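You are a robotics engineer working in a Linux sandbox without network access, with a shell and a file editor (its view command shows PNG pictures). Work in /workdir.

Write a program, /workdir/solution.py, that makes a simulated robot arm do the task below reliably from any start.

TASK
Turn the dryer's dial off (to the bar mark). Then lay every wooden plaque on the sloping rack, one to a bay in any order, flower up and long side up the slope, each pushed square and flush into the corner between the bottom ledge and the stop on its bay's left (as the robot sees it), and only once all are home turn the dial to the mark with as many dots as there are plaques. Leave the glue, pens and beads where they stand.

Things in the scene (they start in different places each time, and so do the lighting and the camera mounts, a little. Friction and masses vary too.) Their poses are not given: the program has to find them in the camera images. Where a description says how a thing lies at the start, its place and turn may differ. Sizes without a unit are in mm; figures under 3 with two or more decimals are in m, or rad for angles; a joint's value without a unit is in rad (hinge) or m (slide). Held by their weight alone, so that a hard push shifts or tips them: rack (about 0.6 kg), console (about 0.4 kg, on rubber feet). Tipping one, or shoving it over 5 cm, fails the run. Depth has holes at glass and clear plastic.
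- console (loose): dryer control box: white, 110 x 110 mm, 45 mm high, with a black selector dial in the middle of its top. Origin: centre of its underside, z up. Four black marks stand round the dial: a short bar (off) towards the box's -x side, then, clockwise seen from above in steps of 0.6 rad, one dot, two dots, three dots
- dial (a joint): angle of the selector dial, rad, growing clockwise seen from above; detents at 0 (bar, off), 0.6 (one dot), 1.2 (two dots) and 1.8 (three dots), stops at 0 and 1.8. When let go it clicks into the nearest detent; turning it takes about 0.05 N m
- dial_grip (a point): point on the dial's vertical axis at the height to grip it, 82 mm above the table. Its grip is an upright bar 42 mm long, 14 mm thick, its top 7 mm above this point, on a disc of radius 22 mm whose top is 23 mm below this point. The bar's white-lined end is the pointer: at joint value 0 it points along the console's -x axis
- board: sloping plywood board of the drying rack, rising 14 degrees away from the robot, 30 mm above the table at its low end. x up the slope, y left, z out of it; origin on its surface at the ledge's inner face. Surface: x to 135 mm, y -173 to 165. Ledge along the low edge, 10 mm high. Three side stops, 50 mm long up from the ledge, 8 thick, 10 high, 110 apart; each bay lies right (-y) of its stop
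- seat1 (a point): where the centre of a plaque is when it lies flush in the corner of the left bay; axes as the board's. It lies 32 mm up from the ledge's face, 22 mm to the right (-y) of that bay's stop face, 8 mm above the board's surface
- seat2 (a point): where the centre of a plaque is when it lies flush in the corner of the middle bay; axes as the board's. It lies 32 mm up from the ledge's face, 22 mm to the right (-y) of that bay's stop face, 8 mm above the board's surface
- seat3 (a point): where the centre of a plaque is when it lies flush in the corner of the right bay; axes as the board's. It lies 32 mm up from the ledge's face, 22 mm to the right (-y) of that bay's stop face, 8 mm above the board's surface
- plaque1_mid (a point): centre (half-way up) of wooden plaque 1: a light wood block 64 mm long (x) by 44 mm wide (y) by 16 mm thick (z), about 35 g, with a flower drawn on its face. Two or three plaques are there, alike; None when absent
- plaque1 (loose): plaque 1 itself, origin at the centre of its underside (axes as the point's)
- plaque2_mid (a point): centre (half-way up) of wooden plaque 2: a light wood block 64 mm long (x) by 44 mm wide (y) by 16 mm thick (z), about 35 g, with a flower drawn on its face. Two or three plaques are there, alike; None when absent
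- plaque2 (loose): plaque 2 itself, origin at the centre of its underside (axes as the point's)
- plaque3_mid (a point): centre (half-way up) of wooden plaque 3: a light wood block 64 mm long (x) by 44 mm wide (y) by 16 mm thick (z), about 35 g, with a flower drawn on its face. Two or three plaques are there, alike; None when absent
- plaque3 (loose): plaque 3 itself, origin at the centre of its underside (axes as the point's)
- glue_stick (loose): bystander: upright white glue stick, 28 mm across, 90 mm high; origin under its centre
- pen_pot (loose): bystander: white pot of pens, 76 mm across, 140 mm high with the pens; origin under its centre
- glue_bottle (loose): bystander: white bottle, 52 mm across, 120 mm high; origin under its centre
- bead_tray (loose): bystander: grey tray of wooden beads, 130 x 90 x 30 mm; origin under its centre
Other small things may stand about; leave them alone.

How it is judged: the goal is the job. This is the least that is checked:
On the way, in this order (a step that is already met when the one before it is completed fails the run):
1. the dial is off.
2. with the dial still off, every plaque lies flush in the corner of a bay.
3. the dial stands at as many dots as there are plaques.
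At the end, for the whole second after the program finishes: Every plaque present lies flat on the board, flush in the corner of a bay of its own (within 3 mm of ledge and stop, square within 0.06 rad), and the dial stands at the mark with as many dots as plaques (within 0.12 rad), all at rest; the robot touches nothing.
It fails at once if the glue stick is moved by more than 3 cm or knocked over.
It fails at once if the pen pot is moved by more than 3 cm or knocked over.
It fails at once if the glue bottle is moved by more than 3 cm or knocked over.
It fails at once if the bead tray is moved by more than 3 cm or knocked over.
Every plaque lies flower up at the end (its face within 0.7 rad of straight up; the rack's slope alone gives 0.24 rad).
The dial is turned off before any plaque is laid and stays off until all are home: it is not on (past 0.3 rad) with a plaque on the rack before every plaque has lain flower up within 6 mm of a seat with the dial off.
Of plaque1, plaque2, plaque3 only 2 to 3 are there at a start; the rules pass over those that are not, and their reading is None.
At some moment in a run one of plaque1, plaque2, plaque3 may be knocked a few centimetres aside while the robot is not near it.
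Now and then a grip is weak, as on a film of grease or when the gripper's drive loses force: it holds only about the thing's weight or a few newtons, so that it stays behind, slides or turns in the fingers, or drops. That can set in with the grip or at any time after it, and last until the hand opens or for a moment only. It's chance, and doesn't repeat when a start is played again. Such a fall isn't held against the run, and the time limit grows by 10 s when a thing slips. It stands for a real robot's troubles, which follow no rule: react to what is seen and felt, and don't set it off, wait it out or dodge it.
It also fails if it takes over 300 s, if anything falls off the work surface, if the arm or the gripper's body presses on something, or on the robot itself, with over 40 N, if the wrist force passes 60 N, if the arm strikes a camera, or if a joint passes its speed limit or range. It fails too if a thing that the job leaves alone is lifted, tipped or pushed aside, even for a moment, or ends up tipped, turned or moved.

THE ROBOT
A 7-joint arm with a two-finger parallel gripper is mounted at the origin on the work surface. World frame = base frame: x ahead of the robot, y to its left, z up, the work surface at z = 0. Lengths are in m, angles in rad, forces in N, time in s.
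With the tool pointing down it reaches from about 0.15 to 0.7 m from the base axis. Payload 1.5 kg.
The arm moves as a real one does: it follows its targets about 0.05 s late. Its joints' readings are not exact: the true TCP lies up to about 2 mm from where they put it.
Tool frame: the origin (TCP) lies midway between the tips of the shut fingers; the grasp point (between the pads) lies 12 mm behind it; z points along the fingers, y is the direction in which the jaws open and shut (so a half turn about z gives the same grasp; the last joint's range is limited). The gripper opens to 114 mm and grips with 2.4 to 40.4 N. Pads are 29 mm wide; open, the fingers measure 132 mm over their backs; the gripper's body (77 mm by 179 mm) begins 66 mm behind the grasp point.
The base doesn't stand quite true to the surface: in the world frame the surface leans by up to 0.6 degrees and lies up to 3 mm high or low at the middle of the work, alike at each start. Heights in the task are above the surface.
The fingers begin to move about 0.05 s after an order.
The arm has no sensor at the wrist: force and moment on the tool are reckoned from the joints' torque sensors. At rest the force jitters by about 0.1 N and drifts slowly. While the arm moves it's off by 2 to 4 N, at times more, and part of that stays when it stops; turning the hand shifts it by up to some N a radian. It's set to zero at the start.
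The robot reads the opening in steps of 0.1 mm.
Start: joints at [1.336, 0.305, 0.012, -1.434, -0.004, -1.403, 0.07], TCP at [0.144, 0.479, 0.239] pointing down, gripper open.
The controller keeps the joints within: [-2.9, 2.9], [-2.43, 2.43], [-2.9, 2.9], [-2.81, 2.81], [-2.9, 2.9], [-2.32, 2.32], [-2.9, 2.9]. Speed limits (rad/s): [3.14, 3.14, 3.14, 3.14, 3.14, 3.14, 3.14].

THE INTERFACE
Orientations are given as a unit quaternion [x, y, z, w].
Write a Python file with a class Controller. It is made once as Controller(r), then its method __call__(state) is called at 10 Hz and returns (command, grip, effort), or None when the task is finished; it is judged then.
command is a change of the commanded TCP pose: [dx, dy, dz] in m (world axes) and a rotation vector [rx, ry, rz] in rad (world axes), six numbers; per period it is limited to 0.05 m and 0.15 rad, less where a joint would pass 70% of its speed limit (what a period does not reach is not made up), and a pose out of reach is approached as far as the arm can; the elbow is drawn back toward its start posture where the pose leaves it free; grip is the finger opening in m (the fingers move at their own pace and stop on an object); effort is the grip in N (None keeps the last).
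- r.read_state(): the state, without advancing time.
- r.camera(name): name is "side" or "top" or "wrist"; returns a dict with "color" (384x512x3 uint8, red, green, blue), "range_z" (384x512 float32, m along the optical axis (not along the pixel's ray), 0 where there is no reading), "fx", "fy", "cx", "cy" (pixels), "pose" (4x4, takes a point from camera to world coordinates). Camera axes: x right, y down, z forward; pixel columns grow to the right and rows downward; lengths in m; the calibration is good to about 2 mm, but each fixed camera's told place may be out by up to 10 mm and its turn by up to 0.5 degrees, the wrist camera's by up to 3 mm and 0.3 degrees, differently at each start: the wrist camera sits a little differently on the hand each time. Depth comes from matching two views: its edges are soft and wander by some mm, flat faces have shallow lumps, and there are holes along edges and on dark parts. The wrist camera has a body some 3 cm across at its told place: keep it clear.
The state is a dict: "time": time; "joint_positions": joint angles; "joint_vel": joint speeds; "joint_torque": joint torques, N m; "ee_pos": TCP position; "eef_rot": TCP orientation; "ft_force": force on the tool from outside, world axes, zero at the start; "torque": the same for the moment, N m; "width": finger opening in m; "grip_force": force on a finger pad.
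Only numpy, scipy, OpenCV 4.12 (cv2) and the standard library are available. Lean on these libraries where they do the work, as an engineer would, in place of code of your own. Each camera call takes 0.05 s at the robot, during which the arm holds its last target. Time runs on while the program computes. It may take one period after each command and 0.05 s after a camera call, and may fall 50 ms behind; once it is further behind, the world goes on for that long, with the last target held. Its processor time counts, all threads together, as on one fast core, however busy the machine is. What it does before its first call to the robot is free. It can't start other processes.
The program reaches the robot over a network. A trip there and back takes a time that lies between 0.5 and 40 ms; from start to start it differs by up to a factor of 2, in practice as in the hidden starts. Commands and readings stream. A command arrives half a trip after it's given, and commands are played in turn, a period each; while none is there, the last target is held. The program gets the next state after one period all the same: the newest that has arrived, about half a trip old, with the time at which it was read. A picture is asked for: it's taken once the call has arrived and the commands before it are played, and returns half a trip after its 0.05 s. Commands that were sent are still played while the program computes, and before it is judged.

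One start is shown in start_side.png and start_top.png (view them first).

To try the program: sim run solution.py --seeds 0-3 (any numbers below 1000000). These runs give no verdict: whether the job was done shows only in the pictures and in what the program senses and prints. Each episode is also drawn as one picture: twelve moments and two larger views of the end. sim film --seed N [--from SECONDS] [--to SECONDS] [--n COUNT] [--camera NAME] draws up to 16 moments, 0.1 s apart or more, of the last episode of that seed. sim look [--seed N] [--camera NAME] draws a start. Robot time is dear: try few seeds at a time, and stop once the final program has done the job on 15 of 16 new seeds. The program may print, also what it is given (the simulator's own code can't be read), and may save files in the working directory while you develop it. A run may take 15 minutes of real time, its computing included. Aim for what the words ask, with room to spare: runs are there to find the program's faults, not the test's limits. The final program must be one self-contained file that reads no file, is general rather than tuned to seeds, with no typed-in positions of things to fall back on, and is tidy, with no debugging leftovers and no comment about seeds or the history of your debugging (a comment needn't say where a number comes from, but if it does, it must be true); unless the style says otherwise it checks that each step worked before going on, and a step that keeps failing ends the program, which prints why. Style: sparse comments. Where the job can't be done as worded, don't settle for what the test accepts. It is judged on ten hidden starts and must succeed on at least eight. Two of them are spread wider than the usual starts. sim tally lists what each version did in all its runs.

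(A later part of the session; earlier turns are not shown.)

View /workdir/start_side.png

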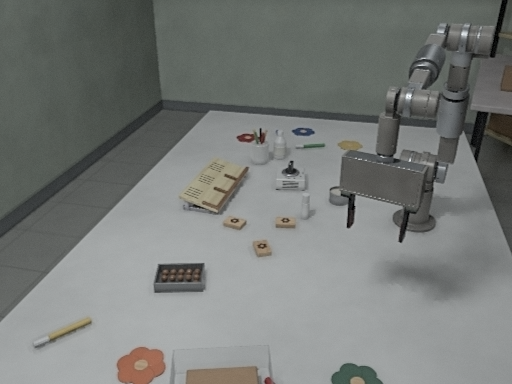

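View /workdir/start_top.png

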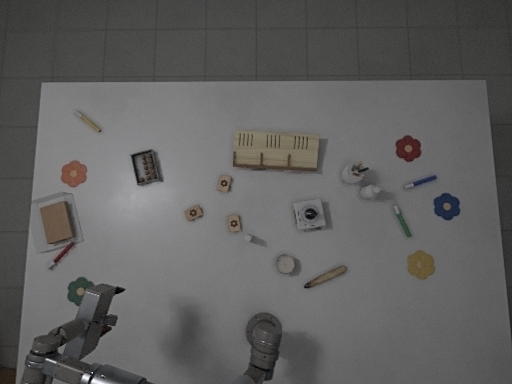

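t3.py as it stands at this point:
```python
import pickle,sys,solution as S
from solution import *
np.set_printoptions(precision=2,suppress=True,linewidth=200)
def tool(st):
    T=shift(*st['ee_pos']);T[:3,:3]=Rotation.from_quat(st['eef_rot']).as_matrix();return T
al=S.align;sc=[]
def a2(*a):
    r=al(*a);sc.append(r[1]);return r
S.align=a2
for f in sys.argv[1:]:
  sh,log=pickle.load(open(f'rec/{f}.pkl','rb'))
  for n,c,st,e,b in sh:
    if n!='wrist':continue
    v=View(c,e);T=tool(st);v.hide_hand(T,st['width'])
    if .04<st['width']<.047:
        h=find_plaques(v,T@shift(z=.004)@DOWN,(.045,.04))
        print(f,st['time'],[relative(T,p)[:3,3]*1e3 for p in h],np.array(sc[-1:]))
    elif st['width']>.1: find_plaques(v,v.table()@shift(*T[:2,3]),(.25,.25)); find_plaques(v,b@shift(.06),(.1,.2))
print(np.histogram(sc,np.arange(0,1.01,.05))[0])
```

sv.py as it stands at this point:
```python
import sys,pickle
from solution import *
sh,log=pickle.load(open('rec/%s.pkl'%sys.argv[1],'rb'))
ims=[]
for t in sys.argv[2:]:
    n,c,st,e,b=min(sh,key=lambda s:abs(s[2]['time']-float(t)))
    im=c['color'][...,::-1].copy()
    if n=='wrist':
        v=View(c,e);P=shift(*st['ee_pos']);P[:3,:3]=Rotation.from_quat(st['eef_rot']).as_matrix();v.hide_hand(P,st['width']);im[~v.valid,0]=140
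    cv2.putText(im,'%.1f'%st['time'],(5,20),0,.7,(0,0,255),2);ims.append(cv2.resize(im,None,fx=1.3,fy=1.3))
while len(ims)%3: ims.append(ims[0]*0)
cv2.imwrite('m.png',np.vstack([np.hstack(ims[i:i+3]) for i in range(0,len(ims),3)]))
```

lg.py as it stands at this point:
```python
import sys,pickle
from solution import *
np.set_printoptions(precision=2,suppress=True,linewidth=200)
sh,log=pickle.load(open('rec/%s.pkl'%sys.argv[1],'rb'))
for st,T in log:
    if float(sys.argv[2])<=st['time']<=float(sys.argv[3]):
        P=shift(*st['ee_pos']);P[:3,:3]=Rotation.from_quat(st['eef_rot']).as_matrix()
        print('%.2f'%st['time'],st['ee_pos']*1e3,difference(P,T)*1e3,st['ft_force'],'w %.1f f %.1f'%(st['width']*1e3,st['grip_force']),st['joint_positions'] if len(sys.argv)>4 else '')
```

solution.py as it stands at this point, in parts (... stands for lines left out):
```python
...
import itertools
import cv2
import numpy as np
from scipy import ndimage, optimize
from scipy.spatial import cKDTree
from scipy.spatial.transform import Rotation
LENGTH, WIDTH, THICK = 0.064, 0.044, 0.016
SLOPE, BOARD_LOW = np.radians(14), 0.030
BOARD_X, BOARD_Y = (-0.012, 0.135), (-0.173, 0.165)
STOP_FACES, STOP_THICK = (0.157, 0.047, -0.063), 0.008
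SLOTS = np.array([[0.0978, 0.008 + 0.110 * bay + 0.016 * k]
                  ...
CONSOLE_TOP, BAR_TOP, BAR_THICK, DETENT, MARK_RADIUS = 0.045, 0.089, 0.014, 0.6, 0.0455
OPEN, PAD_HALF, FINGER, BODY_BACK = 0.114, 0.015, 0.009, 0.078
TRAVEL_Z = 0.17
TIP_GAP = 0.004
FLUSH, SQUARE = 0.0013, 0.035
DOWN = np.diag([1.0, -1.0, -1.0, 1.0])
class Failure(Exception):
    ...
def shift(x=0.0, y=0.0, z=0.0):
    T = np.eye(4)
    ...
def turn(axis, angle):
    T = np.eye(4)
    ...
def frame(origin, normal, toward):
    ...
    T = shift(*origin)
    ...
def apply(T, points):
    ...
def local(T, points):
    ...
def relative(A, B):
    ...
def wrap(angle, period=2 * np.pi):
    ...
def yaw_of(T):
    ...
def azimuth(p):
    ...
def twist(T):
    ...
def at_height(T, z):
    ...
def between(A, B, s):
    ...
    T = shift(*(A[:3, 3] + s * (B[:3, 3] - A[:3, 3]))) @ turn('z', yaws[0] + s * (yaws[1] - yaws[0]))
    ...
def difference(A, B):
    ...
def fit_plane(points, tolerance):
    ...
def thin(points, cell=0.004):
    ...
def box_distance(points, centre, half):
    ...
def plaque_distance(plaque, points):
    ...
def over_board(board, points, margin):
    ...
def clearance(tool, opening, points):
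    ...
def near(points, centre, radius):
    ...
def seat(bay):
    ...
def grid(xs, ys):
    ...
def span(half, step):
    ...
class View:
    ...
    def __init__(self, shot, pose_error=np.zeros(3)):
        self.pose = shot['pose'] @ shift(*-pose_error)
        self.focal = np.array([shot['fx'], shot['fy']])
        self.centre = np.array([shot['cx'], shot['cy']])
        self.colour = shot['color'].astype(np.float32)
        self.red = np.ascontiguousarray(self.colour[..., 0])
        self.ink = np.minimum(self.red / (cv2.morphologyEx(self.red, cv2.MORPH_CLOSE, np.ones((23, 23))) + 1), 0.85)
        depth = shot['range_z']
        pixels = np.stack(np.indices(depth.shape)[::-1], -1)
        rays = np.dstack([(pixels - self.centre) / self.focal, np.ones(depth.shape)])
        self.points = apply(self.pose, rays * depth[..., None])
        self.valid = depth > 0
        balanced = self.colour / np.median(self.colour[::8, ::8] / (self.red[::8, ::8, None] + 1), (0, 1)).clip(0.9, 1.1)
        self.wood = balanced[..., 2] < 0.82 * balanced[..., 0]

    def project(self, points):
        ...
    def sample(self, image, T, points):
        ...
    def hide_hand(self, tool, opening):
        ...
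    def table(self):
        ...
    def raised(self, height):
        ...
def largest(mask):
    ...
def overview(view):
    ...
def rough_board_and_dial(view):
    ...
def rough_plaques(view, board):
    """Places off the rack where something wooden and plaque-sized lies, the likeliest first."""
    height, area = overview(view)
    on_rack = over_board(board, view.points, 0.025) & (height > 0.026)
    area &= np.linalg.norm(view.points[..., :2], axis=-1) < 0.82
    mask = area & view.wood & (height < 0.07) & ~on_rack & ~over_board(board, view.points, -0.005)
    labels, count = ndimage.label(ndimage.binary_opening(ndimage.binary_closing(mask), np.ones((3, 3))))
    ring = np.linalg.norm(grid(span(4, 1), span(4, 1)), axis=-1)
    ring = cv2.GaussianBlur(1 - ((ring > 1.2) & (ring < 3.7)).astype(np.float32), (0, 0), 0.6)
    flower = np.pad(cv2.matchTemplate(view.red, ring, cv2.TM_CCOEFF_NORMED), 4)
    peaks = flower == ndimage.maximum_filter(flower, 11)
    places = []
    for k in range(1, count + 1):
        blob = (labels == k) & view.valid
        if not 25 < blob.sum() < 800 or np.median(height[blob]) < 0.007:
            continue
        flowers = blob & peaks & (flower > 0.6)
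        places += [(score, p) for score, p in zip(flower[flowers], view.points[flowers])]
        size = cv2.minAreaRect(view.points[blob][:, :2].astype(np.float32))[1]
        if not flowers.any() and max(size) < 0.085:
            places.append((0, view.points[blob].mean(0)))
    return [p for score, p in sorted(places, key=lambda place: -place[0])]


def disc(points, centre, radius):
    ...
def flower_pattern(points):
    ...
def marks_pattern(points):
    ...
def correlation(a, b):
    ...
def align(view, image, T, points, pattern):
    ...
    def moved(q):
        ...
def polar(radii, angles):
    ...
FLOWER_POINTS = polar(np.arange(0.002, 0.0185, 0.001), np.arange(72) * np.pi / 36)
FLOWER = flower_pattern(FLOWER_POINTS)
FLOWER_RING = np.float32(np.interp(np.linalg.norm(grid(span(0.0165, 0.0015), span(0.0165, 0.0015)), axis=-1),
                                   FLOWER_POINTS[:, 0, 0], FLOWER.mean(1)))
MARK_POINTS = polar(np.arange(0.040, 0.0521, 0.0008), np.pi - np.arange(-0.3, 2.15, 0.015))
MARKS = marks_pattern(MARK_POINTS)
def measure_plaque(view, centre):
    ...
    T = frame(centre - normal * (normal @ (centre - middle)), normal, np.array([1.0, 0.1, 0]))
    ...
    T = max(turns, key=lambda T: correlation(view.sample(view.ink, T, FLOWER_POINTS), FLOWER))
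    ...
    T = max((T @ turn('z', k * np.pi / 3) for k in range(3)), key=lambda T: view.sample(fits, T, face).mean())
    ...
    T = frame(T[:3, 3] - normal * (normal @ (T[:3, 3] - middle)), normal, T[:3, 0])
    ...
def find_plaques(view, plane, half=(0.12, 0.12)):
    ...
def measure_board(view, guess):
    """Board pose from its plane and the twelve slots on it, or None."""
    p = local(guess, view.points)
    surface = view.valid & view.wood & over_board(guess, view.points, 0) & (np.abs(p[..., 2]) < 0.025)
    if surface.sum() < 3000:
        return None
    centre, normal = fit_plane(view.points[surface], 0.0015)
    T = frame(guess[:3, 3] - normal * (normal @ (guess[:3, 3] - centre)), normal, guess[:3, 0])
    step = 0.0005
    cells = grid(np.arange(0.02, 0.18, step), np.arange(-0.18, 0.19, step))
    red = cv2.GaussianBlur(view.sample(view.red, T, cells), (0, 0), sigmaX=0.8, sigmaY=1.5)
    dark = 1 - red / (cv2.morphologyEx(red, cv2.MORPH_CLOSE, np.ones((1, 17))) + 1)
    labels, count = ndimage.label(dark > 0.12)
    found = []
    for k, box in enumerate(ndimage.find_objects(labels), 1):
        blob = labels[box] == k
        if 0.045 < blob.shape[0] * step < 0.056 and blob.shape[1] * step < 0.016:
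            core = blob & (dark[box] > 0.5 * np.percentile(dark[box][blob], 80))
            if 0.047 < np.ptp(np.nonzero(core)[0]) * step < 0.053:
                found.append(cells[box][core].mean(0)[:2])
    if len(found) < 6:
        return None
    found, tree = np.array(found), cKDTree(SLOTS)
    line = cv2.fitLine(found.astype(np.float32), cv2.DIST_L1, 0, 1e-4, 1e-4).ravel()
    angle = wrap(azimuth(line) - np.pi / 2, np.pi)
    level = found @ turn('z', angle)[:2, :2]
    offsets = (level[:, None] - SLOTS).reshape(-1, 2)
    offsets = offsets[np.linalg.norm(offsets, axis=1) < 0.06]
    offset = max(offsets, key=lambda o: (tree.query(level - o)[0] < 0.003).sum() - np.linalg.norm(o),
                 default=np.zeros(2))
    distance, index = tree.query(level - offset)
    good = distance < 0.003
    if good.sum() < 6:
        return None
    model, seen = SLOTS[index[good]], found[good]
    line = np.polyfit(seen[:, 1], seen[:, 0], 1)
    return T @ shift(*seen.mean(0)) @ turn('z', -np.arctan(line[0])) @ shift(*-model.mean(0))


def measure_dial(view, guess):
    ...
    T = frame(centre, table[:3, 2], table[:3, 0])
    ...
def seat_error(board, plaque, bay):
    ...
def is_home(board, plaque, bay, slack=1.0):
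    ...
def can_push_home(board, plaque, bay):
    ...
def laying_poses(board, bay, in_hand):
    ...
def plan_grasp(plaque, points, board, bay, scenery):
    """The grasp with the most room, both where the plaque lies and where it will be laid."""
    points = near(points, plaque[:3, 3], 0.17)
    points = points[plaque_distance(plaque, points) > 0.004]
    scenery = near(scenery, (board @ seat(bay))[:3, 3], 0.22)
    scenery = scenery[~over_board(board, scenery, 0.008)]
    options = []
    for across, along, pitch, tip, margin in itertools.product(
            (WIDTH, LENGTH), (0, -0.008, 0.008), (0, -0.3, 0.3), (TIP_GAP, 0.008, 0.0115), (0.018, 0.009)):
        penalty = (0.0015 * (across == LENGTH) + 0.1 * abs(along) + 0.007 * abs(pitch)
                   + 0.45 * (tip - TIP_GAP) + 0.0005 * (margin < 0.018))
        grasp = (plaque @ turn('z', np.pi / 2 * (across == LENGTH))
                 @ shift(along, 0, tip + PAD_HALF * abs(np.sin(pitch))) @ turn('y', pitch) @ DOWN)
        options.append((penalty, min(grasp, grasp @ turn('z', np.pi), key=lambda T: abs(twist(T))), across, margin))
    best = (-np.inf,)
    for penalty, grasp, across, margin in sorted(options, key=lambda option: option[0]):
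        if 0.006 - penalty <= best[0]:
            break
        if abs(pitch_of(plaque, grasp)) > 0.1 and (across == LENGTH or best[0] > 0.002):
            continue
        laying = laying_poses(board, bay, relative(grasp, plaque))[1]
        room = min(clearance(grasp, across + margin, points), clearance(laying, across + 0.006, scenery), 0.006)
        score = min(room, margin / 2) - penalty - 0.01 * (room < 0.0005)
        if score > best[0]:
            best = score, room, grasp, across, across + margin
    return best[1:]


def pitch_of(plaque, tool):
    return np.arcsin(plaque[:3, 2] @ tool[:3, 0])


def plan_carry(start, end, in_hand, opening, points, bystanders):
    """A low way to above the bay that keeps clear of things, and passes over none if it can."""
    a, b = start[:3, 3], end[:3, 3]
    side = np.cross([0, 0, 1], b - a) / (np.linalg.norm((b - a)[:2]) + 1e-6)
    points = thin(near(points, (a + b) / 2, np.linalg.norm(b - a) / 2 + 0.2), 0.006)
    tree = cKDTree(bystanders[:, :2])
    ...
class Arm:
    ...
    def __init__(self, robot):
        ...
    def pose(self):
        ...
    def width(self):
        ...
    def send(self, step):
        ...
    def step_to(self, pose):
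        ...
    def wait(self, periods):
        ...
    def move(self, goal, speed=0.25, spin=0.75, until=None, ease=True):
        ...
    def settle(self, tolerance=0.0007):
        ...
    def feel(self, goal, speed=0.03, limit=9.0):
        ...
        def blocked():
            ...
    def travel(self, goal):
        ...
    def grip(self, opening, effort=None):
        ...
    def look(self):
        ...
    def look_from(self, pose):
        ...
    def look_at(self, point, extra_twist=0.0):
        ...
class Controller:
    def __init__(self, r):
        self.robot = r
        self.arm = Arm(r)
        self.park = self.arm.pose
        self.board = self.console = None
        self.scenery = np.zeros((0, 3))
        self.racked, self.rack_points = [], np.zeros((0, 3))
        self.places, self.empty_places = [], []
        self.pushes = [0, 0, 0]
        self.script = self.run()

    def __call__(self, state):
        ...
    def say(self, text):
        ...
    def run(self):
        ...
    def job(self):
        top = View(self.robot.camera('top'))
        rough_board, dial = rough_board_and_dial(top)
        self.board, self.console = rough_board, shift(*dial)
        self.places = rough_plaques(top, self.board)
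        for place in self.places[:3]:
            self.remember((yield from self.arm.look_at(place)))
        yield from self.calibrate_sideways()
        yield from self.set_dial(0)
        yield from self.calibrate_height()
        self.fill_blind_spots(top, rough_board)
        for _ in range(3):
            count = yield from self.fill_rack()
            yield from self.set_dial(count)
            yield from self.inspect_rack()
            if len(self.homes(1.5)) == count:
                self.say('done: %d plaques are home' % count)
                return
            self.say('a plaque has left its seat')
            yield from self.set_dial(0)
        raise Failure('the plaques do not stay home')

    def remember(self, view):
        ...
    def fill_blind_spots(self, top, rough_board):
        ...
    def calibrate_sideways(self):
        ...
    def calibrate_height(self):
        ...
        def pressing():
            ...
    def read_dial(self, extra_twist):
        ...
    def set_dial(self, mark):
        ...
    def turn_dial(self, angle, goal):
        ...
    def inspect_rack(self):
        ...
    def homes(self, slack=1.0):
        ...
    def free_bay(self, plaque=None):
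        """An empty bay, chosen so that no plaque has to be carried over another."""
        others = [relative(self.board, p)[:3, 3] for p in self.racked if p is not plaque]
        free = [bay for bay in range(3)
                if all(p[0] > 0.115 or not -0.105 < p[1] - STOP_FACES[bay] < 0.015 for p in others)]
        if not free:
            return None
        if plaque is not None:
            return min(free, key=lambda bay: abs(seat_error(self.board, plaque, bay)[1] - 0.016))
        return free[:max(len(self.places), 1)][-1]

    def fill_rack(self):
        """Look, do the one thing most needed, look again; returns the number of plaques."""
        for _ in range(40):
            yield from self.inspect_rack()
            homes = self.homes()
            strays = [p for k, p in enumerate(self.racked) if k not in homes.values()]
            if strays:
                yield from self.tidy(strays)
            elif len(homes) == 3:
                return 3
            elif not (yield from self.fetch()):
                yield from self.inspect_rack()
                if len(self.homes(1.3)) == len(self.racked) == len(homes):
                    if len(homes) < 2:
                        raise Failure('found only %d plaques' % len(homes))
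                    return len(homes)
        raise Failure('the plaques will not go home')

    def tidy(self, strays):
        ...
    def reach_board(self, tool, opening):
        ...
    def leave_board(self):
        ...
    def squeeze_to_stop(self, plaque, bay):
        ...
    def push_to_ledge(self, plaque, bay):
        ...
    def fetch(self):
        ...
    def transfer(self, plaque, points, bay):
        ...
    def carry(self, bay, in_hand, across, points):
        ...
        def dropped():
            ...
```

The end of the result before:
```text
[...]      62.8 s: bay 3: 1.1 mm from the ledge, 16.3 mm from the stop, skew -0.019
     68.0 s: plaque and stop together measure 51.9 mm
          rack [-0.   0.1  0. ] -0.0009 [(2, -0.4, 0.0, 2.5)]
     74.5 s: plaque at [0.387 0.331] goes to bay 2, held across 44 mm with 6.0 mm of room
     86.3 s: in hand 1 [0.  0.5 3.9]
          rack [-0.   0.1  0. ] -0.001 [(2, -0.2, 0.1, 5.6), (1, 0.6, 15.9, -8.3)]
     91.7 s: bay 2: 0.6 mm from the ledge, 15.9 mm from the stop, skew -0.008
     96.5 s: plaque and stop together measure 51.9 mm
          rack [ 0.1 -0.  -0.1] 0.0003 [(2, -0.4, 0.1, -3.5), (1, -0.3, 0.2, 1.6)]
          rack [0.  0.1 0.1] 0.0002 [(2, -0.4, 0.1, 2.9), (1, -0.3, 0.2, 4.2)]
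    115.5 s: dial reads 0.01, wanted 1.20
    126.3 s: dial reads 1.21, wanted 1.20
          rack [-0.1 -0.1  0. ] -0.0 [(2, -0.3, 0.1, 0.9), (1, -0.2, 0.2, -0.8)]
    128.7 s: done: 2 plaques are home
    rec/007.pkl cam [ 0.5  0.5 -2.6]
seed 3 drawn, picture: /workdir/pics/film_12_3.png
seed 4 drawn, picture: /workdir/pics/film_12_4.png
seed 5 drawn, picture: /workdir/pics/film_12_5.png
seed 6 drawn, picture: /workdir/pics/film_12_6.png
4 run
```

```bash
cd /workdir; python3 t3.py 005 006 007 008; python3 sv.py 008 55.9 91.7 0; cat > t4.py <<'E'
import pickle,glob
from solution import *
np.set_printoptions(precision=3,suppress=True,linewidth=200)
for f in sorted(glob.glob('rec/*.pkl')):
    sh,log=pickle.load(open(f,'rb'))
    v=View(sh[0][1]);b,c=rough_board_and_dial(v);print(f,[p for p in rough_plaques(v,b)])
E
python3 t4.py
```

View /workdir/m.png

```text
005 54.45 [array([0.7 , 0.07, 3.81])] [0.85]
005 83.7917 [array([-0.02,  0.07,  3.57])] [0.84]
006 52.3167 [array([ 0.08, -0.14,  3.41])] [0.91]
006 80.7417 [array([ 1.36, -0.08,  3.58])] [0.93]
007 56.925 [array([0.5 , 0.42, 3.66])] [0.86]
007 86.3 [array([0.  , 0.47, 3.91])] [0.86]
008 55.9333 [] [0.65]
008 91.6833 [] [0.72]
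[  0   0   0   0   0   0   0   0   0   0   0   0   0   1   1   0   2   6   4 240]
rec/000.pkl [array([0.377, 0.457, 0.025]), array([0.653, 0.213, 0.017]), array([0.557, 0.164, 0.02 ]), array([0.635, 0.494, 0.015])]
rec/001.pkl [array([0.377, 0.457, 0.025]), array([0.653, 0.213, 0.017]), array([0.557, 0.164, 0.02 ]), array([0.635, 0.494, 0.015])]
rec/002.pkl [array([0.485, 0.159, 0.011]), array([0.685, 0.2  , 0.002])]
rec/003.pkl [array([0.377, 0.457, 0.025]), array([0.653, 0.213, 0.017]), array([0.557, 0.164, 0.02 ]), array([0.635, 0.494, 0.015])]
rec/004.pkl [array([0.477, 0.105, 0.022]), array([0.562, 0.189, 0.022]), array([0.377, 0.248, 0.014])]
rec/005.pkl [array([0.389, 0.444, 0.026]), array([0.534, 0.354, 0.026])]
rec/006.pkl [array([0.624, 0.212, 0.017]), array([0.472, 0.16 , 0.017]), array([ 0.233, -0.309,  0.01 ]), array([ 0.17 , -0.168,  0.006])]
rec/007.pkl [array([0.356, 0.415, 0.008]), array([0.37 , 0.271, 0.008]), array([0.647, 0.459, 0.004])]
rec/008.pkl [array([0.52, 0.29, 0.  ]), array([0.481, 0.394, 0.009])]
```

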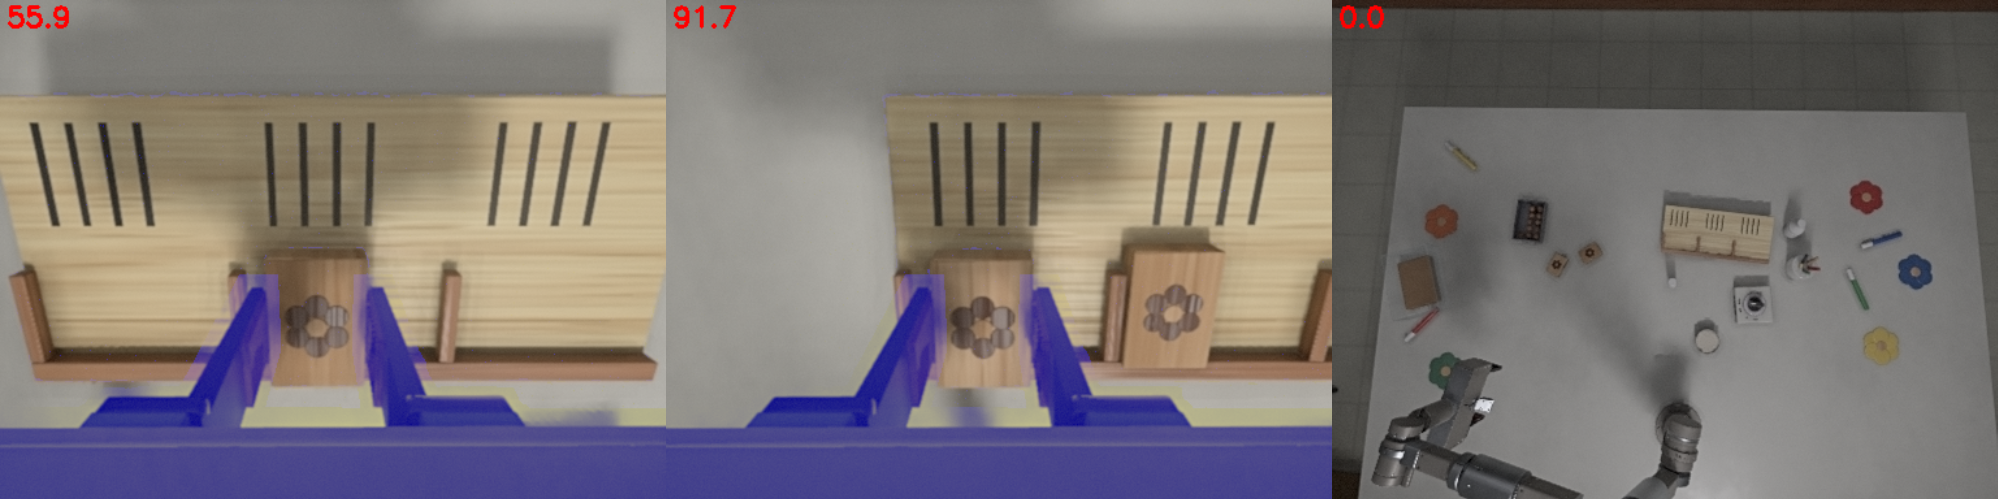

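```bash
cd /workdir; cat > t5.py <<'E'
import pickle,sys,glob,solution as S
from solution import *
np.set_printoptions(precision=2,suppress=True,linewidth=200)
def tool(st):
    T=shift(*st['ee_pos']);T[:3,:3]=Rotation.from_quat(st['eef_rot']).as_matrix();return T
al=S.align;sc=[]
def a2(*a):
    r=al(*a);sc.append(r[1]);return r
S.align=a2
k=float(sys.argv[1]);res=[];skew=[];tops=[]
for f in sorted(glob.glob('rec/*.pkl'))[2:]:
  sh,log=pickle.load(open(f,'rb'))
  for n,c,st,e,b in sh:
    v=View(c,e);x=np.maximum(v.red-k*v.colour[...,2],0)
    if n!='wrist':
        ring = np.linalg.norm(grid(span(4, 1), span(4, 1)), axis=-1)
        ring = cv2.GaussianBlur(1 - ((ring > 1.2) & (ring < 3.7)).astype(np.float32), (0, 0), 0.6)
        fl = np.pad(cv2.matchTemplate(x, ring, cv2.TM_CCOEFF_NORMED), 4);h,ar=overview(v)
        pk=(fl==ndimage.maximum_filter(fl,11))&ar&(ndimage.uniform_filter(v.wood*1.,9)>.6)
        if st['time']<1: tops.append(np.sort(fl[pk])[::-1][:5])
        continue
    T=tool(st);v.hide_hand(T,st['width'])
    v.ink=np.minimum(x/(cv2.morphologyEx(x, cv2.MORPH_CLOSE, np.ones((23, 23))) + 1), 0.85)
    if .04<st['width']<.047:
        sc.append(0);h=find_plaques(v,T@shift(z=.004)@DOWN,(.045,.04));res.append(sc[-1])
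    elif st['width']>.1: find_plaques(v,v.table()@shift(*T[:2,3]),(.25,.25))
    if c is sh[-1][1]:
        B=measure_board(v,b)
        skew+=[seat_error(B,p,bay)[:3] for p in find_plaques(v,b@shift(.06),(.1,.2)) for bay in range(3) if is_home(B,p,bay,2)]
print(k,np.array(res),np.histogram(sc,np.arange(0,1.01,.05))[0],len(skew),np.std(skew,0)*1e3,'\n',*tops)
E
for k in 0 .5 .8 1; do OMP_NUM_THREADS=1 python3 t5.py $k & done; wait
```

```text
0.5 [0.93 0.9  0.92 0.91 0.92 0.95 0.89 0.88 0.85 0.84 0.91 0.92 0.91 0.91 0.87 0.87] [ 16   0   0   0   0   0   0   0   0   0   0   0   0   0   0   0   2  10  32 346] 16 [0.37 0.3  3.65] 
 [0.85 0.8  0.7  0.52 0.52] [0.85 0.81 0.78 0.71 0.53] [0.81 0.77 0.73 0.51 0.5 ] [0.8  0.75 0.66 0.57 0.49] [0.84 0.79 0.73 0.57 0.56] [0.88 0.79 0.7  0.55 0.51] [0.8  0.78 0.74 0.5  0.49]
0.0 [0.9  0.86 0.92 0.92 0.93 0.95 0.89 0.89 0.85 0.84 0.91 0.93 0.86 0.86 0.65 0.72] [ 16   0   0   0   0   0   0   0   0   0   0   0   0   1   1   0   2  12  39 333] 16 [0.37 0.3  4.13] 
 [0.86 0.82 0.55 0.53 0.53] [0.86 0.83 0.75 0.74 0.57] [0.83 0.79 0.72 0.61 0.58] [0.82 0.79 0.58 0.5  0.5 ] [0.86 0.81 0.69 0.59 0.55] [0.88 0.82 0.54 0.53 0.51] [0.85 0.81 0.65 0.55 0.55]
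0.8 [0.94 0.94 0.92 0.9  0.91 0.95 0.89 0.86 0.84 0.83 0.91 0.9  0.96 0.95 0.95 0.96] [ 16   0   0   0   0   0   0   0   0   0   0   0   0   0   0   0   4   4  40 342] 16 [0.37 0.31 4.23] 
 [0.8  0.74 0.72 0.51 0.5 ] [0.76 0.76 0.69 0.6  0.54] [0.75 0.72 0.64 0.53 0.52] [0.71 0.68 0.61 0.55 0.52] [0.77 0.73 0.66 0.57 0.57] [0.85 0.74 0.65 0.53 0.51] [0.74 0.64 0.61 0.59 0.56]
1.0 [0.95 0.95 0.89 0.89 0.86 0.93 0.87 0.85 0.81 0.8  0.89 0.86 0.96 0.96 0.95 0.94] [ 16   0   0   0   0   0   0   0   0   0   0   0   0   0   0   1   6  37 340   6] 16 [0.39 0.32 5.49] 
 [0.7  0.61 0.61 0.6  0.57] [0.72 0.7  0.61 0.59 0.53] [0.72 0.69 0.58 0.57 0.55] [0.69 0.68 0.55 0.51 0.5 ] [0.71 0.67 0.61 0.58 0.52] [0.7  0.66 0.49 0.49 0.46] [0.71 0.69 0.56 0.56 0.55]
```

```bash
cd /workdir; python3 - <<'E'
s=open('solution.py').read()
def rep(a,b,n=1):
    global s
    assert s.count(a)==n,(a,s.count(a))
    s=s.replace(a,b)
rep("""        self.ink = np.minimum(self.red / (cv2.morphologyEx(self.red, cv2.MORPH_CLOSE, np.ones((23, 23))) + 1), 0.85)
""","""        # Glare adds white, so taking blue from red keeps dark print on wood dark.
        self.warm = np.maximum(self.red - 0.6 * self.colour[..., 2], 0)
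        self.ink = np.minimum(self.warm / (cv2.morphologyEx(self.warm, cv2.MORPH_CLOSE, np.ones((23, 23))) + 1), 0.85)
""")
rep("""    red = cv2.GaussianBlur(view.sample(view.red, T, cells), (0, 0), sigmaX=0.8, sigmaY=1.5)
    dark = 1 - red / (cv2.morphologyEx(red, cv2.MORPH_CLOSE, np.ones((1, 17))) + 1)
    labels, count = ndimage.label(dark > 0.12)""","""    warm = cv2.GaussianBlur(view.sample(view.warm, T, cells), (0, 0), sigmaX=0.8, sigmaY=1.5)
    dark = 1 - warm / (cv2.morphologyEx(warm, cv2.MORPH_CLOSE, np.ones((1, 17))) + 1)
    labels, _ = ndimage.label(dark > 0.2)""")
rep("if not 25 < blob.sum() < 800 or np.median(height[blob]) < 0.007:","if not 25 < blob.sum() < 800:")
rep("if not flowers.any() and max(size) < 0.085:","if not flowers.any() and max(size) < 0.085 and np.median(height[blob]) > 0.005:")
rep("(0, -0.3, 0.3), (TIP","(0, -0.25, 0.25, -0.5, 0.5), (TIP")
rep("""        if abs(pitch_of(plaque, grasp)) > 0.1 and (across == LENGTH or best[0] > 0.002):
            continue
""","")
rep("""def pitch_of(plaque, tool):
    return np.arcsin(plaque[:3, 2] @ tool[:3, 0])


""","")
rep("0.007 * abs(pitch)","0.008 * abs(pitch)")
rep("""        for place in self.places[:3]:
            self.remember((yield from self.arm.look_at(place)))
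""","""        for place in self.places[:3]:
            view = yield from self.arm.look_at(place)
            self.remember(view)
            self.at_least += any(np.linalg.norm(p[:2, 3] - place[:2]) < 0.028
                                 for p in find_plaques(view, view.table() @ shift(*place[:2])))
""")
rep("self.places, self.empty_places = [], []","self.places, self.at_least = [], 0")
rep("free[:max(len(self.places), 1)][-1]","free[:max(max(self.at_least, 2) - len(self.racked), 1)][-1]")
rep("if len(homes) < 2:","if len(homes) < max(self.at_least, 2):")
open('solution.py','w').write(s)
E
cat > t6.py <<'E'
import pickle,sys,glob,solution as S
from solution import *
src=open('solution.py').read().replace("    model, seen =","    N.append(good.sum())\n    model, seen =")
N=[];exec(src)
for f in sorted(glob.glob('rec/*.pkl'))[2:]:
  sh,log=pickle.load(open(f,'rb'));N.clear();D=[]
  for (n,c,st,e,b),nx in zip(sh,sh[1:]):
    if n=='wrist' and b is not None and nx[4] is not b:
        B=measure_board(View(c,e),b);D.append(relative(nx[4],B)[:2,3]*1e3)
  print(f,np.array(N),np.mean(D,0).round(2))
E
python3 t6.py
cat > droptail.py <<'E'
import random
_C2 = Controller
class Controller(_C2):
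    drops = 0; tick = None
    def carry(s, *a):
        s.tick = None
        if s.drops < 3:
            s.drops += 1; s.frac = random.SystemRandom().uniform(0.0, 0.2); s.bay = a[0]; s.tick = 0
        r = yield from super().carry(*a)
        s.tick = None
        return r
    def __call__(s, st):
        out = super().__call__(st)
        if out and s.tick is not None:
            d = np.linalg.norm((s.board @ seat(s.bay))[:2, 3] - st['ee_pos'][:2])
            if s.tick or (d < s.frac + .02 and st['ee_pos'][2] > .05):
                s.tick += 1
                if s.tick == 1: print('   DROP', st['time'], np.round(relative(s.board, s.arm.pose)[:3,3]*1e3))
                if s.tick < 4: return out[0], st['width'] + .001 * (s.tick == 1) + .0005, out[2]
        return out
E
cat > drop.sh <<'E'
cat solution.py devtail.py droptail.py > drop.py; sim run drop.py --seeds $1
E
bash drop.sh 10-13 | grep -v "  console"
```

```text
rec/002.pkl [12 12 12 12 12 12 12 12] [ 0.13 -0.13]
rec/003.pkl [12 12 12 12 12 12 12 12 12 12 12] [ 0.1  -0.03]
rec/004.pkl [12 12 12 12 12 12 12 12 12 12 12 12] [0.01 0.06]
rec/005.pkl [12 12 12 12 12 12 12] [0.06 0.01]
rec/006.pkl [12 12 12 12 12 12 12] [-0.1  -0.21]
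rec/007.pkl [12 12 12 12 12 12 12] [ 0.03 -0.02]
rec/008.pkl [12 12 12 12 12 12 12 12 12] [ 0.05 -0.03]
seed 10: ran (178.43 s, 2.42 s of it while the program computed)
  peaks (forces smoothed over 0.04 s; joint_speed as a share of its limit): {'wrist_N': 14.47, 'joint_speed': 0.71}
  printed:
     20.4 s: dial reads 1.21, wanted 0.00
     32.1 s: dial reads -0.02, wanted 0.00
          rack [ 3.8  0.4 -0.1] -0.0001 []
          rack [ 0.9 -0.1  2.3] 0.0003 []
     44.1 s: plaque at [0.427 0.374] goes to bay 2, held across 44 mm with 6.0 mm of room
       DROP 53.5167 [17. 35. 42.]
     54.0 s: lost the plaque
          rack [-0.  0. -0.] -0.0001 [(1, -9.6, 3.8, 51.7)]
     56.7 s: plaque at [ 0.682 -0.053] goes to bay 2, held across 44 mm with 5.4 mm of room
       DROP 61.5917 [24. 21. 18.]
     62.1 s: lost the plaque
          rack [ 0.1 -0.   0. ] 0.0005 [(1, -9.7, 4.2, 56.6)]
     64.8 s: plaque at [ 0.682 -0.053] goes to bay 2, held across 44 mm with 4.9 mm of room
       DROP 69.7083 [24. 20. 18.]
     70.2 s: lost the plaque
          rack [-0.1 -0.  -0.1] 0.0002 [(1, -9.6, 4.8, 56.1)]
     72.9 s: plaque at [ 0.682 -0.054] goes to bay 2, held across 44 mm with 5.7 mm of room
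     80.3 s: in hand 1 [-2.4  0.4 10.9]
          rack [0.1 0.  0. ] 0.0001 [(1, 0.6, 16.0, -0.1)]
     86.0 s: bay 2: 0.6 mm from the ledge, 16.0 mm from the stop, skew -0.000
     90.7 s: plaque and stop together measure 51.9 mm
          rack [ 0. -0.  0.] -0.0005 [(1, -0.5, 0.1, 4.2)]
    102.4 s: plaque at [0.693 0.216] goes to bay 1, held across 44 mm with 6.0 mm of room
    113.2 s: in hand 1 [0.  0.5 3.5]
          rack [-0.1 -0.2  0. ] 0.0019 [(1, -0.3, -0.1, 0.5), (0, 3.5, 14.6, -19.1)]
    119.7 s: bay 1: 3.5 mm from the ledge, 14.6 mm from the stop, skew -0.019
    124.8 s: plaque and stop together measure 51.9 mm
          rack [-0.1  0.1  0. ] -0.0008 [(1, -0.3, 0.1, 2.8), (0, 1.8, -0.8, -5.7)]
    129.1 s: bay 1: 1.8 mm from the ledge, -0.8 mm from the stop, skew -0.006
          rack [ 0.  -0.  -0.1] -0.0 [(1, -0.3, 0.0, 0.0), (0, -0.5, -0.8, 1.5)]
          rack [ 0.  -0.1 -0. ] -0.0007 [(1, -0.3, 0.1, 0.8), (0, -0.8, -0.7, 0.5)]
    162.2 s: dial reads -0.03, wanted 1.20
    174.8 s: dial reads 1.23, wanted 1.20
          rack [0.1 0.1 0. ] 0.0001 [(1, -0.4, -0.1, -6.0), (0, -0.9, -0.6, 3.7)]
    176.9 s: done: 2 plaques are home
    rec/011.pkl cam [-2.6  0.8  2.8]
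seed 11: ran (186.92 s, 2.16 s of it while the program computed)
  peaks (forces smoothed over 0.04 s; joint_speed as a share of its limit): {'wrist_N': 13.7, 'joint_speed': 0.46}
  printed:
     19.3 s: dial reads 1.81, wanted 0.00
     32.4 s: dial reads -0.00, wanted 0.00
          rack [ 9.7 -0.1 -4.4] -0.0062 []
          rack [1.1 0.1 0.8] -0.0008 []
     44.0 s: plaque at [0.577 0.184] goes to bay 2, held across 44 mm with 6.0 mm of room
       DROP 52.975 [-35. 166.  53.]
     53.5 s: lost the plaque
          rack [ 0.2  0.1 -0. ] 0.0 []
     57.6 s: plaque at [0.576 0.126] goes to bay 2, held across 64 mm with 6.0 mm of room
       DROP 65.7167 [31. 49. 40.]
     66.2 s: lost the plaque
          rack [-0.5  0.2  0.1] -0.0024 [(1, -1.0, -8.1, -258.1)]
     69.6 s: plaque at [0.649 0.012] goes to bay 2, held across 44 mm with 6.0 mm of room
       DROP 77.9083 [33. 32. 18.]
     78.4 s: lost the plaque
          rack [ 0.5 -0.3 -0.1] 0.0025 [(1, -1.3, -8.6, -263.7)]
     81.1 s: plaque at [0.649 0.012] goes to bay 2, held across 44 mm with 6.0 mm of room
     89.3 s: in hand 1 [ 0.5 -0.6  7.6]
          rack [-0.2  0.1  0.1] -0.0003 [(1, 2.1, 17.0, 4.4)]
     94.9 s: bay 2: 2.1 mm from the ledge, 17.0 mm from the stop, skew 0.004
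     99.7 s: plaque and stop together measure 51.9 mm
          rack [ 0.1 -0.  -0.1] 0.0001 [(1, 0.8, -0.1, -2.3)]
    109.9 s: plaque at [0.476 0.126] goes to bay 1, held across 44 mm with 3.6 mm of room
    118.8 s: in hand 1 [-0.  -0.5  3.8]
          rack [-0.1  0.   0.1] -0.0014 [(1, 1.0, -0.1, 2.9), (0, 3.6, 15.5, 6.3)]
    128.1 s: bay 1: 3.6 mm from the ledge, 15.5 mm from the stop, skew 0.006
    134.8 s: plaque and stop together measure 51.9 mm
          rack [ 0.1  0.1 -0.1] -0.0001 [(1, 0.9, -0.1, -1.2), (0, 2.2, -0.1, 4.0)]
    139.0 s: bay 1: 2.2 mm from the ledge, -0.1 mm from the stop, skew 0.004
          rack [-0.   0.1  0. ] -0.0011 [(0, -0.4, -0.0, 4.5), (1, 0.9, -0.0, 1.2)]
          rack [ 0.3 -0.1  0. ] 0.0012 [(0, -0.5, -0.2, -4.3), (1, 0.7, -0.2, -4.4)]
    169.3 s: dial reads -0.00, wanted 1.20
    182.1 s: dial reads 1.22, wanted 1.20
          rack [-0.5 -0.1 -0. ] -0.001 [(0, -0.2, -0.1, -0.9), (1, 1.1, -0.1, -4.2)]
    185.3 s: done: 2 plaques are home
    rec/012.pkl cam [1.4 1.8 1.6]
seed 12: ran (15.81 s, 0.07 s of it while the program computed)
  peaks (forces smoothed over 0.04 s; joint_speed as a share of its limit): {'wrist_N': 6.69, 'joint_speed': 0.73}
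  printed:
     14.4 s: stopped: the arm cannot reach [0.458 0.344 0.17 ]
    rec/009.pkl cam [0. 0. 0.]
seed 13: ran (155.6 s, 1.79 s of it while the program computed)
  peaks (forces smoothed over 0.04 s; joint_speed as a share of its limit): {'wrist_N': 12.83, 'joint_speed': 0.46}
  printed:
     15.0 s: dial reads 1.80, wanted 0.00
     28.1 s: dial reads 0.01, wanted 0.00
          rack [-8.2 -4.5 -1.9] -0.0014 []
          rack [ 1.7 -0.  -3. ] -0.0026 []
     41.0 s: plaque at [0.536 0.272] goes to bay 2, held across 44 mm with 6.0 mm of room
       DROP 48.95 [22. 59. 41.]
     49.5 s: lost the plaque
          rack [ 0.2 -0.1  0. ] 0.0011 [(1, -23.9, -5.0, -27.0)]
     52.1 s: plaque at [ 0.61  -0.073] goes to bay 2, held across 44 mm with 6.0 mm of room
       DROP 57.0667 [ 5. 30. 22.]
     57.6 s: lost the plaque
          rack [0.  0.  0.1] -0.0006 []
     61.6 s: plaque at [ 0.551 -0.062] goes to bay 2, held across 44 mm with 6.0 mm of room
       DROP 67.0583 [-47.  37.  34.]
     67.6 s: lost the plaque
          rack [-0.  -0.1 -0.1] 0.001 []
     71.6 s: plaque at [ 0.549 -0.062] goes to bay 2, held across 44 mm with 6.0 mm of room
     79.9 s: in hand 1 [ 0.3 -0.4  3.7]
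          rack [-0.2  0.   0. ] -0.0006 [(1, 2.3, 16.4, 2.1)]
     85.7 s: bay 2: 2.3 mm from the ledge, 16.4 mm from the stop, skew 0.002
     90.4 s: plaque and stop together measure 51.9 mm
          rack [0.1 0.  0. ] -0.0002 [(1, 0.7, -0.2, -6.5)]
    101.4 s: plaque at [0.419 0.313] goes to bay 1, held across 44 mm with 6.0 mm of room
    112.2 s: in hand 1 [ 0.4 -0.3  3.7]
          rack [-0.  -0.1  0. ] 0.0005 [(1, 0.8, -0.3, -8.9), (0, 0.5, 16.8, -2.6)]
    119.1 s: bay 1: 0.5 mm from the ledge, 16.8 mm from the stop, skew -0.003
    124.2 s: plaque and stop together measure 51.9 mm
          rack [-0.  0.  0.] -0.0004 [(0, -0.4, -0.0, 4.9), (1, 0.8, -0.3, 3.2)]
          rack [-0.1  0.2 -0. ] -0.0011 [(0, -0.4, 0.1, 4.4), (1, 1.0, -0.2, -2.2)]
    138.4 s: dial reads -0.01, wanted 1.20
    151.0 s: dial reads 1.22, wanted 1.20
          rack [ 0.1 -0.3  0. ] 0.0005 [(0, -0.4, 0.1, 0.1), (1, 0.7, -0.2, -0.4)]
    154.1 s: done: 2 plaques are home
    rec/010.pkl cam [ 1.8 -0.2 -2.6]
seed 10 drawn, picture: /workdir/pics/film_16_10.png
seed 11 drawn, picture: /workdir/pics/film_16_11.png
seed 12 drawn, picture: /workdir/pics/film_16_12.png
seed 13 drawn, picture: /workdir/pics/film_16_13.png
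4 run
```

```bash
cd /workdir; python3 t4.py | tail -4; python3 lg.py 009 0 15 j | awk 'NR%3==0'; python3 - <<'E'
import pickle,numpy as np
np.set_printoptions(precision=2,suppress=True,linewidth=200)
sh,log=pickle.load(open('rec/011.pkl','rb'))
for st,T in log:
    if abs(st['joint_vel']).max()>1.6: print(st['time'],st['ee_pos'],st['joint_vel'],st['joint_positions'])
sh,log=pickle.load(open('rec/012.pkl','rb'))
print([(round(s[2]['time']),s[0],s[2]['ee_pos'].round(2).tolist()) for s in sh[-14:]])
E
```

```text
rec/009.pkl [array([ 0.247, -0.614, -0.012]), array([0.498, 0.374, 0.009]), array([0.633, 0.311, 0.02 ]), array([0.573, 0.161, 0.009])]
rec/010.pkl [array([0.547, 0.277, 0.022]), array([0.429, 0.319, 0.028])]
rec/011.pkl [array([0.43 , 0.376, 0.025]), array([0.653, 0.227, 0.017]), array([ 0.25 , -0.618, -0.004]), array([ 0.237, -0.307,  0.014])]
rec/012.pkl [array([0.567, 0.182, 0.018]), array([0.417, 0.107, 0.022]), array([ 0.242, -0.622,  0.003])]
0.33 [140.87 479.74 238.72] [-0.04 -0.94 -0.54 -0.78  0.68 -2.11] [-2.2   0.22 -0.49] w 114.0 f 0.0 [ 1.34  0.3   0.01 -1.43  0.   -1.4   0.07]
0.63 [144.26 469.77 238.77] [-2.36 -3.72 -1.43 -0.97  5.46 -6.17] [-3.31  1.9  -0.08] w 114.0 f 0.0 [ 1.34  0.29  0.   -1.46 -0.   -1.39  0.08]
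0.93 [148.3  437.05 236.19] [ -3.35  -7.3   -1.22   0.81   5.64 -14.15] [-2.42  0.81  0.37] w 114.0 f 0.0 [ 1.34  0.22 -0.03 -1.55  0.01 -1.37  0.13]
1.23 [153.39 377.33 232.65] [ -2.99 -12.51  -1.91   0.9    5.13 -26.31] [-1.55  1.43  0.59] w 114.0 f 0.0 [ 1.34  0.11 -0.08 -1.69  0.01 -1.34  0.22]
1.53 [160.03 289.5  227.28] [ -1.83 -17.7   -2.59   0.59   4.02 -39.92] [-2.96  2.33 -0.33] w 114.0 f 0.0 [ 1.32 -0.05 -0.15 -1.88 -0.01 -1.32  0.35]
1.83 [171.18 175.91 219.94] [ -3.23 -20.29  -2.82  -1.     3.45 -43.36] [-1.45  2.21  1.23] w 114.0 f 0.0 [ 1.25 -0.27 -0.23 -2.05 -0.06 -1.34  0.47]
2.13 [180.07  45.8  211.65] [ -1.09 -21.51  -3.08  -2.96   0.6  -50.03] [-1.45  0.2  -0.44] w 114.0 f 0.0 [ 1.07 -0.47 -0.36 -2.16 -0.16 -1.42  0.51]
2.43 [188.5  -89.48 199.53] [  1.95 -22.83   0.14  -7.51  -2.11 -49.98] [-1.27  0.62 -0.28] w 114.0 f 0.0 [ 0.82 -0.5  -0.62 -2.13 -0.28 -1.43  0.36]
2.73 [ 196.54 -219.42  189.63] [  4.93 -24.23   1.49  -2.24  -6.62 -48.66] [-1.19  1.3  -0.5 ] w 114.0 f 0.0 [ 0.84 -0.29 -1.15 -1.97 -0.27 -1.31  0.15]
3.03 [ 207.91 -322.03  180.92] [  3.32 -37.81   2.62 -13.7   -2.5  -79.49] [-1.26  0.24 -0.5 ] w 114.0 f 0.0 [ 1.25 -0.39 -1.64 -1.79 -0.38 -1.34  0.32]
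3.33 [ 215.5  -419.72  172.04] [  3.53 -33.13   5.45 -15.68  -5.18 -62.8 ] [-2.25  0.49 -0.49] w 114.0 f 0.0 [ 1.4  -0.57 -1.79 -1.59 -0.54 -1.45  0.5 ]
3.63 [ 220.1  -490.49  166.26] [  4.38 -27.29   7.   -15.47  -6.56 -48.4 ] [-0.34  1.41 -0.41] w 114.0 f 0.0 [ 1.48 -0.69 -1.86 -1.41 -0.65 -1.53  0.6 ]
3.93 [ 223.22 -531.98  162.88] [  4.31 -22.1    8.02 -15.27  -7.55 -36.3 ] [-1.98  1.68 -0.33] w 114.0 f 0.0 [ 1.52 -0.77 -1.87 -1.28 -0.72 -1.59  0.66]
4.23 [ 227.8  -548.65  167.34] [  0.8  -18.18   2.73  -5.99  -4.23 -34.47] [ 0.34  1.6  -0.01] w 114.0 f 0.0 [ 1.54 -0.8  -1.85 -1.22 -0.76 -1.63  0.68]
4.53 [ 233.86 -548.59  170.25] [ -5.18 -19.22  -0.25  -2.    -2.09 -43.05] [-2.32  2.22 -0.38] w 114.0 f 0.0 [ 1.54 -0.82 -1.81 -1.21 -0.79 -1.65  0.69]
4.83 [ 231.68 -549.64  170.5 ] [ -3.   -18.17  -0.5   -1.59  -1.84 -39.24] [-0.59  0.63 -0.06] w 114.0 f 0.0 [ 1.52 -0.84 -1.78 -1.21 -0.82 -1.67  0.7 ]
5.13 [ 230.89 -549.97  170.51] [ -2.21 -17.84  -0.51  -1.67  -1.57 -37.86] [-0.58  0.87  0.3 ] w 114.0 f 0.0 [ 1.52 -0.85 -1.75 -1.21 -0.84 -1.68  0.71]
5.43 [ 227.37 -559.77  170.21] [  1.31  -8.05  -0.21  -0.97  -1.16 -20.66] [-1.51  2.2   0.65] w 114.0 f 0.0 [ 1.51 -0.87 -1.74 -1.18 -0.86 -1.7   0.71]
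5.73 [ 228.1  -564.69  170.18] [  0.58  -3.12  -0.18  -0.53  -0.11 -16.86] [-1.03  1.91 -1.36] w 114.0 f 0.0 [ 1.52 -0.88 -1.73 -1.17 -0.88 -1.71  0.71]
6.03 [ 232.44 -562.96  170.24] [ -3.76  -4.85  -0.24  -0.42   0.65 -23.81] [0.44 2.07 0.28] w 114.0 f 0.0 [ 1.52 -0.89 -1.71 -1.17 -0.89 -1.72  0.71]
6.33 [ 229.77 -563.93  170.14] [ -1.09  -3.89  -0.14  -0.51  -0.63 -19.38] [-0.3   0.09 -0.87] w 114.0 f 0.0 [ 1.51 -0.9  -1.7  -1.17 -0.9  -1.73  0.72]
6.63 [ 229.03 -564.3   170.15] [ -0.35  -3.51  -0.15  -0.36  -0.23 -17.87] [ 0.59 -0.29 -0.15] w 114.0 f 0.0 [ 1.51 -0.9  -1.68 -1.17 -0.91 -1.73  0.72]
6.93 [ 228.66 -565.95  169.89] [ 0.02 -1.86  0.11 -0.21 -0.35 -9.18] [1.11 1.51 0.88] w 114.0 f 0.0 [ 1.51 -0.91 -1.68 -1.16 -0.92 -1.74  0.73]
7.23 [ 228.48 -567.19  169.96] [ 0.2  -0.62  0.04 -0.04 -0.04 -3.17] [-0.14  1.45  0.74] w 114.0 f 0.0 [ 1.51 -0.91 -1.67 -1.16 -0.93 -1.74  0.74]
7.53 [ 229.29 -566.85  169.99] [-0.61 -0.96  0.01 -0.03  0.03 -4.62] [-1.05  0.4   1.08] w 114.0 f 0.0 [ 1.51 -0.92 -1.66 -1.16 -0.93 -1.75  0.74]
7.90 [ 229.01 -566.96  170.35] [-0.02  0.38 -0.35  0.12  1.19 -1.03] [-0.23 -0.12  0.38] w 114.0 f 0.0 [ 1.51 -0.92 -1.66 -1.16 -0.94 -1.75  0.74]
8.20 [ 229.93 -555.84  167.27] [ 3.    4.91  2.73 -4.81  1.4  10.16] [ 0.78 -0.26 -1.68] w 114.0 f 0.0 [ 1.49 -0.92 -1.64 -1.2  -0.93 -1.74  0.75]
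8.50 [ 240.46 -517.41  167.63] [ 3.46 10.09  2.37 -4.33  1.35 19.56] [0.4  0.99 0.36] w 114.0 f 0.0 [ 1.47 -0.9  -1.59 -1.31 -0.9  -1.72  0.76]
8.80 [ 258.16 -447.51  168.33] [ 4.84 16.    1.67 -3.92  0.66 31.33] [-0.37 -0.52 -0.06] w 114.0 f 0.0 [ 1.44 -0.85 -1.51 -1.48 -0.85 -1.67  0.79]
9.10 [ 282.11 -348.33  169.14] [ 7.29 21.72  0.86 -2.8  -2.21 43.47] [-0.46  0.02  1.66] w 114.0 f 0.0 [ 1.45 -0.79 -1.4  -1.68 -0.77 -1.62  0.82]
9.40 [ 313.68 -226.46  169.71] [ 7.32 25.36  0.29 -0.94 -2.53 49.64] [-1.9   0.3  -0.81] w 114.0 f 0.0 [ 1.56 -0.71 -1.3  -1.83 -0.68 -1.55  0.87]
9.70 [348.07 -92.53 170.67] [ 6.73 25.71 -0.67  1.12 -2.04 46.7 ] [-1.41 -0.07 -0.16] w 114.0 f 0.0 [ 1.85 -0.64 -1.27 -1.89 -0.61 -1.49  0.93]
10.00 [380.27  41.38 169.75] [ 7.22 21.65  0.25 -0.25  0.67 35.97] [-0.4   1.87  0.6 ] w 114.0 f 0.0 [ 2.28 -0.62 -1.37 -1.84 -0.61 -1.46  0.98]
10.30 [408.57 159.48 171.26] [ 7.35 16.46 -1.26 -1.32  2.72 25.86] [-0.85  1.71  1.18] w 114.0 f 0.0 [ 2.7  -0.68 -1.49 -1.7  -0.68 -1.52  0.99]
10.60 [435.06 234.58 169.68] [  2.56  27.53   0.32 -30.09   0.49  58.53] [-2.83  1.19 -0.46] w 114.0 f 0.0 [ 2.9  -0.88 -1.4  -1.57 -0.87 -1.68  1.02]
10.90 [477.89 249.86 191.55] [ -26.61   66.52  -21.55 -124.67   48.33  188.83] [-3.3   0.91 -0.75] w 114.0 f 0.0 [ 2.9  -0.83 -1.47 -1.48 -0.86 -1.57  0.93]
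11.20 [483.19 260.08 192.1 ] [ -25.88   80.26  -22.1  -154.44   48.6   192.84] [-0.68 -1.66 -1.39] w 114.0 f 0.0 [ 2.9  -0.91 -1.38 -1.47 -0.94 -1.62  0.92]
11.50 [483.06 263.11 192.37] [ -24.75   81.2   -22.37 -162.59   48.69  187.76] [-1.45 -0.06  1.71] w 114.0 f 0.0 [ 2.9  -0.91 -1.38 -1.48 -0.95 -1.62  0.91]
11.80 [482.89 263.29 191.87] [ -24.58   81.03  -21.87 -162.93   48.07  187.21] [-1.53  2.08  1.97] w 114.0 f 0.0 [ 2.9  -0.91 -1.38 -1.48 -0.95 -1.62  0.91]
12.10 [468.67 265.59 180.31] [ -10.36   78.73  -10.31 -157.23   38.58  179.66] [-1.91  0.49 -0.34] w 114.0 f 0.0 [ 2.9  -0.91 -1.38 -1.52 -0.94 -1.6   0.94]
12.40 [457.96 269.02 172.95] [   0.35   75.29   -2.95 -153.41   31.24  167.53] [-2.74  1.02  0.27] w 114.0 f 0.0 [ 2.9  -0.92 -1.38 -1.55 -0.93 -1.58  0.95]
12.70 [457.65 269.75 172.91] [   0.66   74.57   -2.91 -154.15   30.66  167.59] [-2.52  1.9   0.25] w 114.0 f 0.0 [ 2.9  -0.92 -1.38 -1.55 -0.93 -1.58  0.95]
13.00 [452.86 269.66 170.42] [   5.45   74.65   -0.42 -151.45   18.    153.9 ] [-1.57  1.7   0.81] w 114.0 f 0.0 [ 2.9  -0.92 -1.38 -1.55 -0.92 -1.58  0.94]
13.30 [451.94 269.37 169.93] [   6.37   74.94    0.07 -150.79   15.81  151.36] [-2.8   2.28  0.33] w 114.0 f 0.0 [ 2.9  -0.92 -1.37 -1.55 -0.92 -1.58  0.94]
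13.60 [450.61 268.38 169.03] [   7.7    75.94    0.97 -148.27   10.79  139.13] [-1.21  0.78  1.07] w 114.0 f 0.0 [ 2.9  -0.92 -1.37 -1.55 -0.91 -1.59  0.93]
13.90 [449.72 267.94 168.45] [   8.59   76.38    1.55 -146.85    7.65  131.27] [-1.44  1.7   0.87] w 114.0 f 0.0 [ 2.9  -0.92 -1.37 -1.55 -0.91 -1.59  0.92]
14.20 [449.93 267.65 168.79] [   8.38   76.67    1.21 -146.41    7.2   124.78] [-1.98  1.04  0.89] w 114.0 f 0.0 [ 2.9  -0.92 -1.37 -1.55 -0.91 -1.59  0.91]
14.50 [450.14 267.24 169.09] [   8.17   77.07    0.91 -145.93    5.85  113.24] [-1.75  0.38  1.14] w 114.0 f 0.0 [ 2.9  -0.92 -1.37 -1.55 -0.91 -1.59  0.9 ]
150.3417 [ 0.2  -0.18  0.19] [-0.49  1.45 -1.66  0.71  0.76  0.54 -1.4 ] [ 0.42 -0.23 -0.79 -2.03 -0.15 -1.29 -0.05]
150.4417 [ 0.2  -0.22  0.19] [-0.69  2.1  -1.74  0.79  1.7   0.27 -2.09] [ 0.36 -0.06 -0.96 -1.95 -0.02 -1.23 -0.23]
150.5417 [ 0.2  -0.25  0.19] [-1.9   1.98 -0.31  0.89  2.05  0.07 -2.06] [ 0.22  0.15 -1.06 -1.87  0.15 -1.23 -0.43]
150.6417 [ 0.21 -0.29  0.19] [-2.01  0.94  0.61  0.83  0.61 -0.37 -0.53] [ 0.02  0.3  -1.04 -1.78  0.28 -1.23 -0.56]
[(110, 'wrist', [0.52, 0.17, 0.17]), (113, 'wrist', [0.48, 0.13, 0.05]), (119, 'wrist', [0.66, 0.1, 0.06]), (128, 'wrist', [0.58, 0.0, 0.16]), (139, 'wrist', [0.58, 0.0, 0.16]), (149, 'wrist', [0.58, 0.0, 0.16]), (151, 'wrist', [0.52, 0.17, 0.17]), (155, 'wrist', [0.22, -0.58, 0.17]), (160, 'top', [0.14, 0.48, 0.24]), (163, 'wrist', [0.5, 0.38, 0.17]), (166, 'wrist', [0.58, 0.0, 0.16]), (169, 'wrist', [0.41, -0.22, 0.17]), (182, 'wrist', [0.46, -0.2, 0.17]), (185, 'wrist', [0.58, 0.0, 0.16])]
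```

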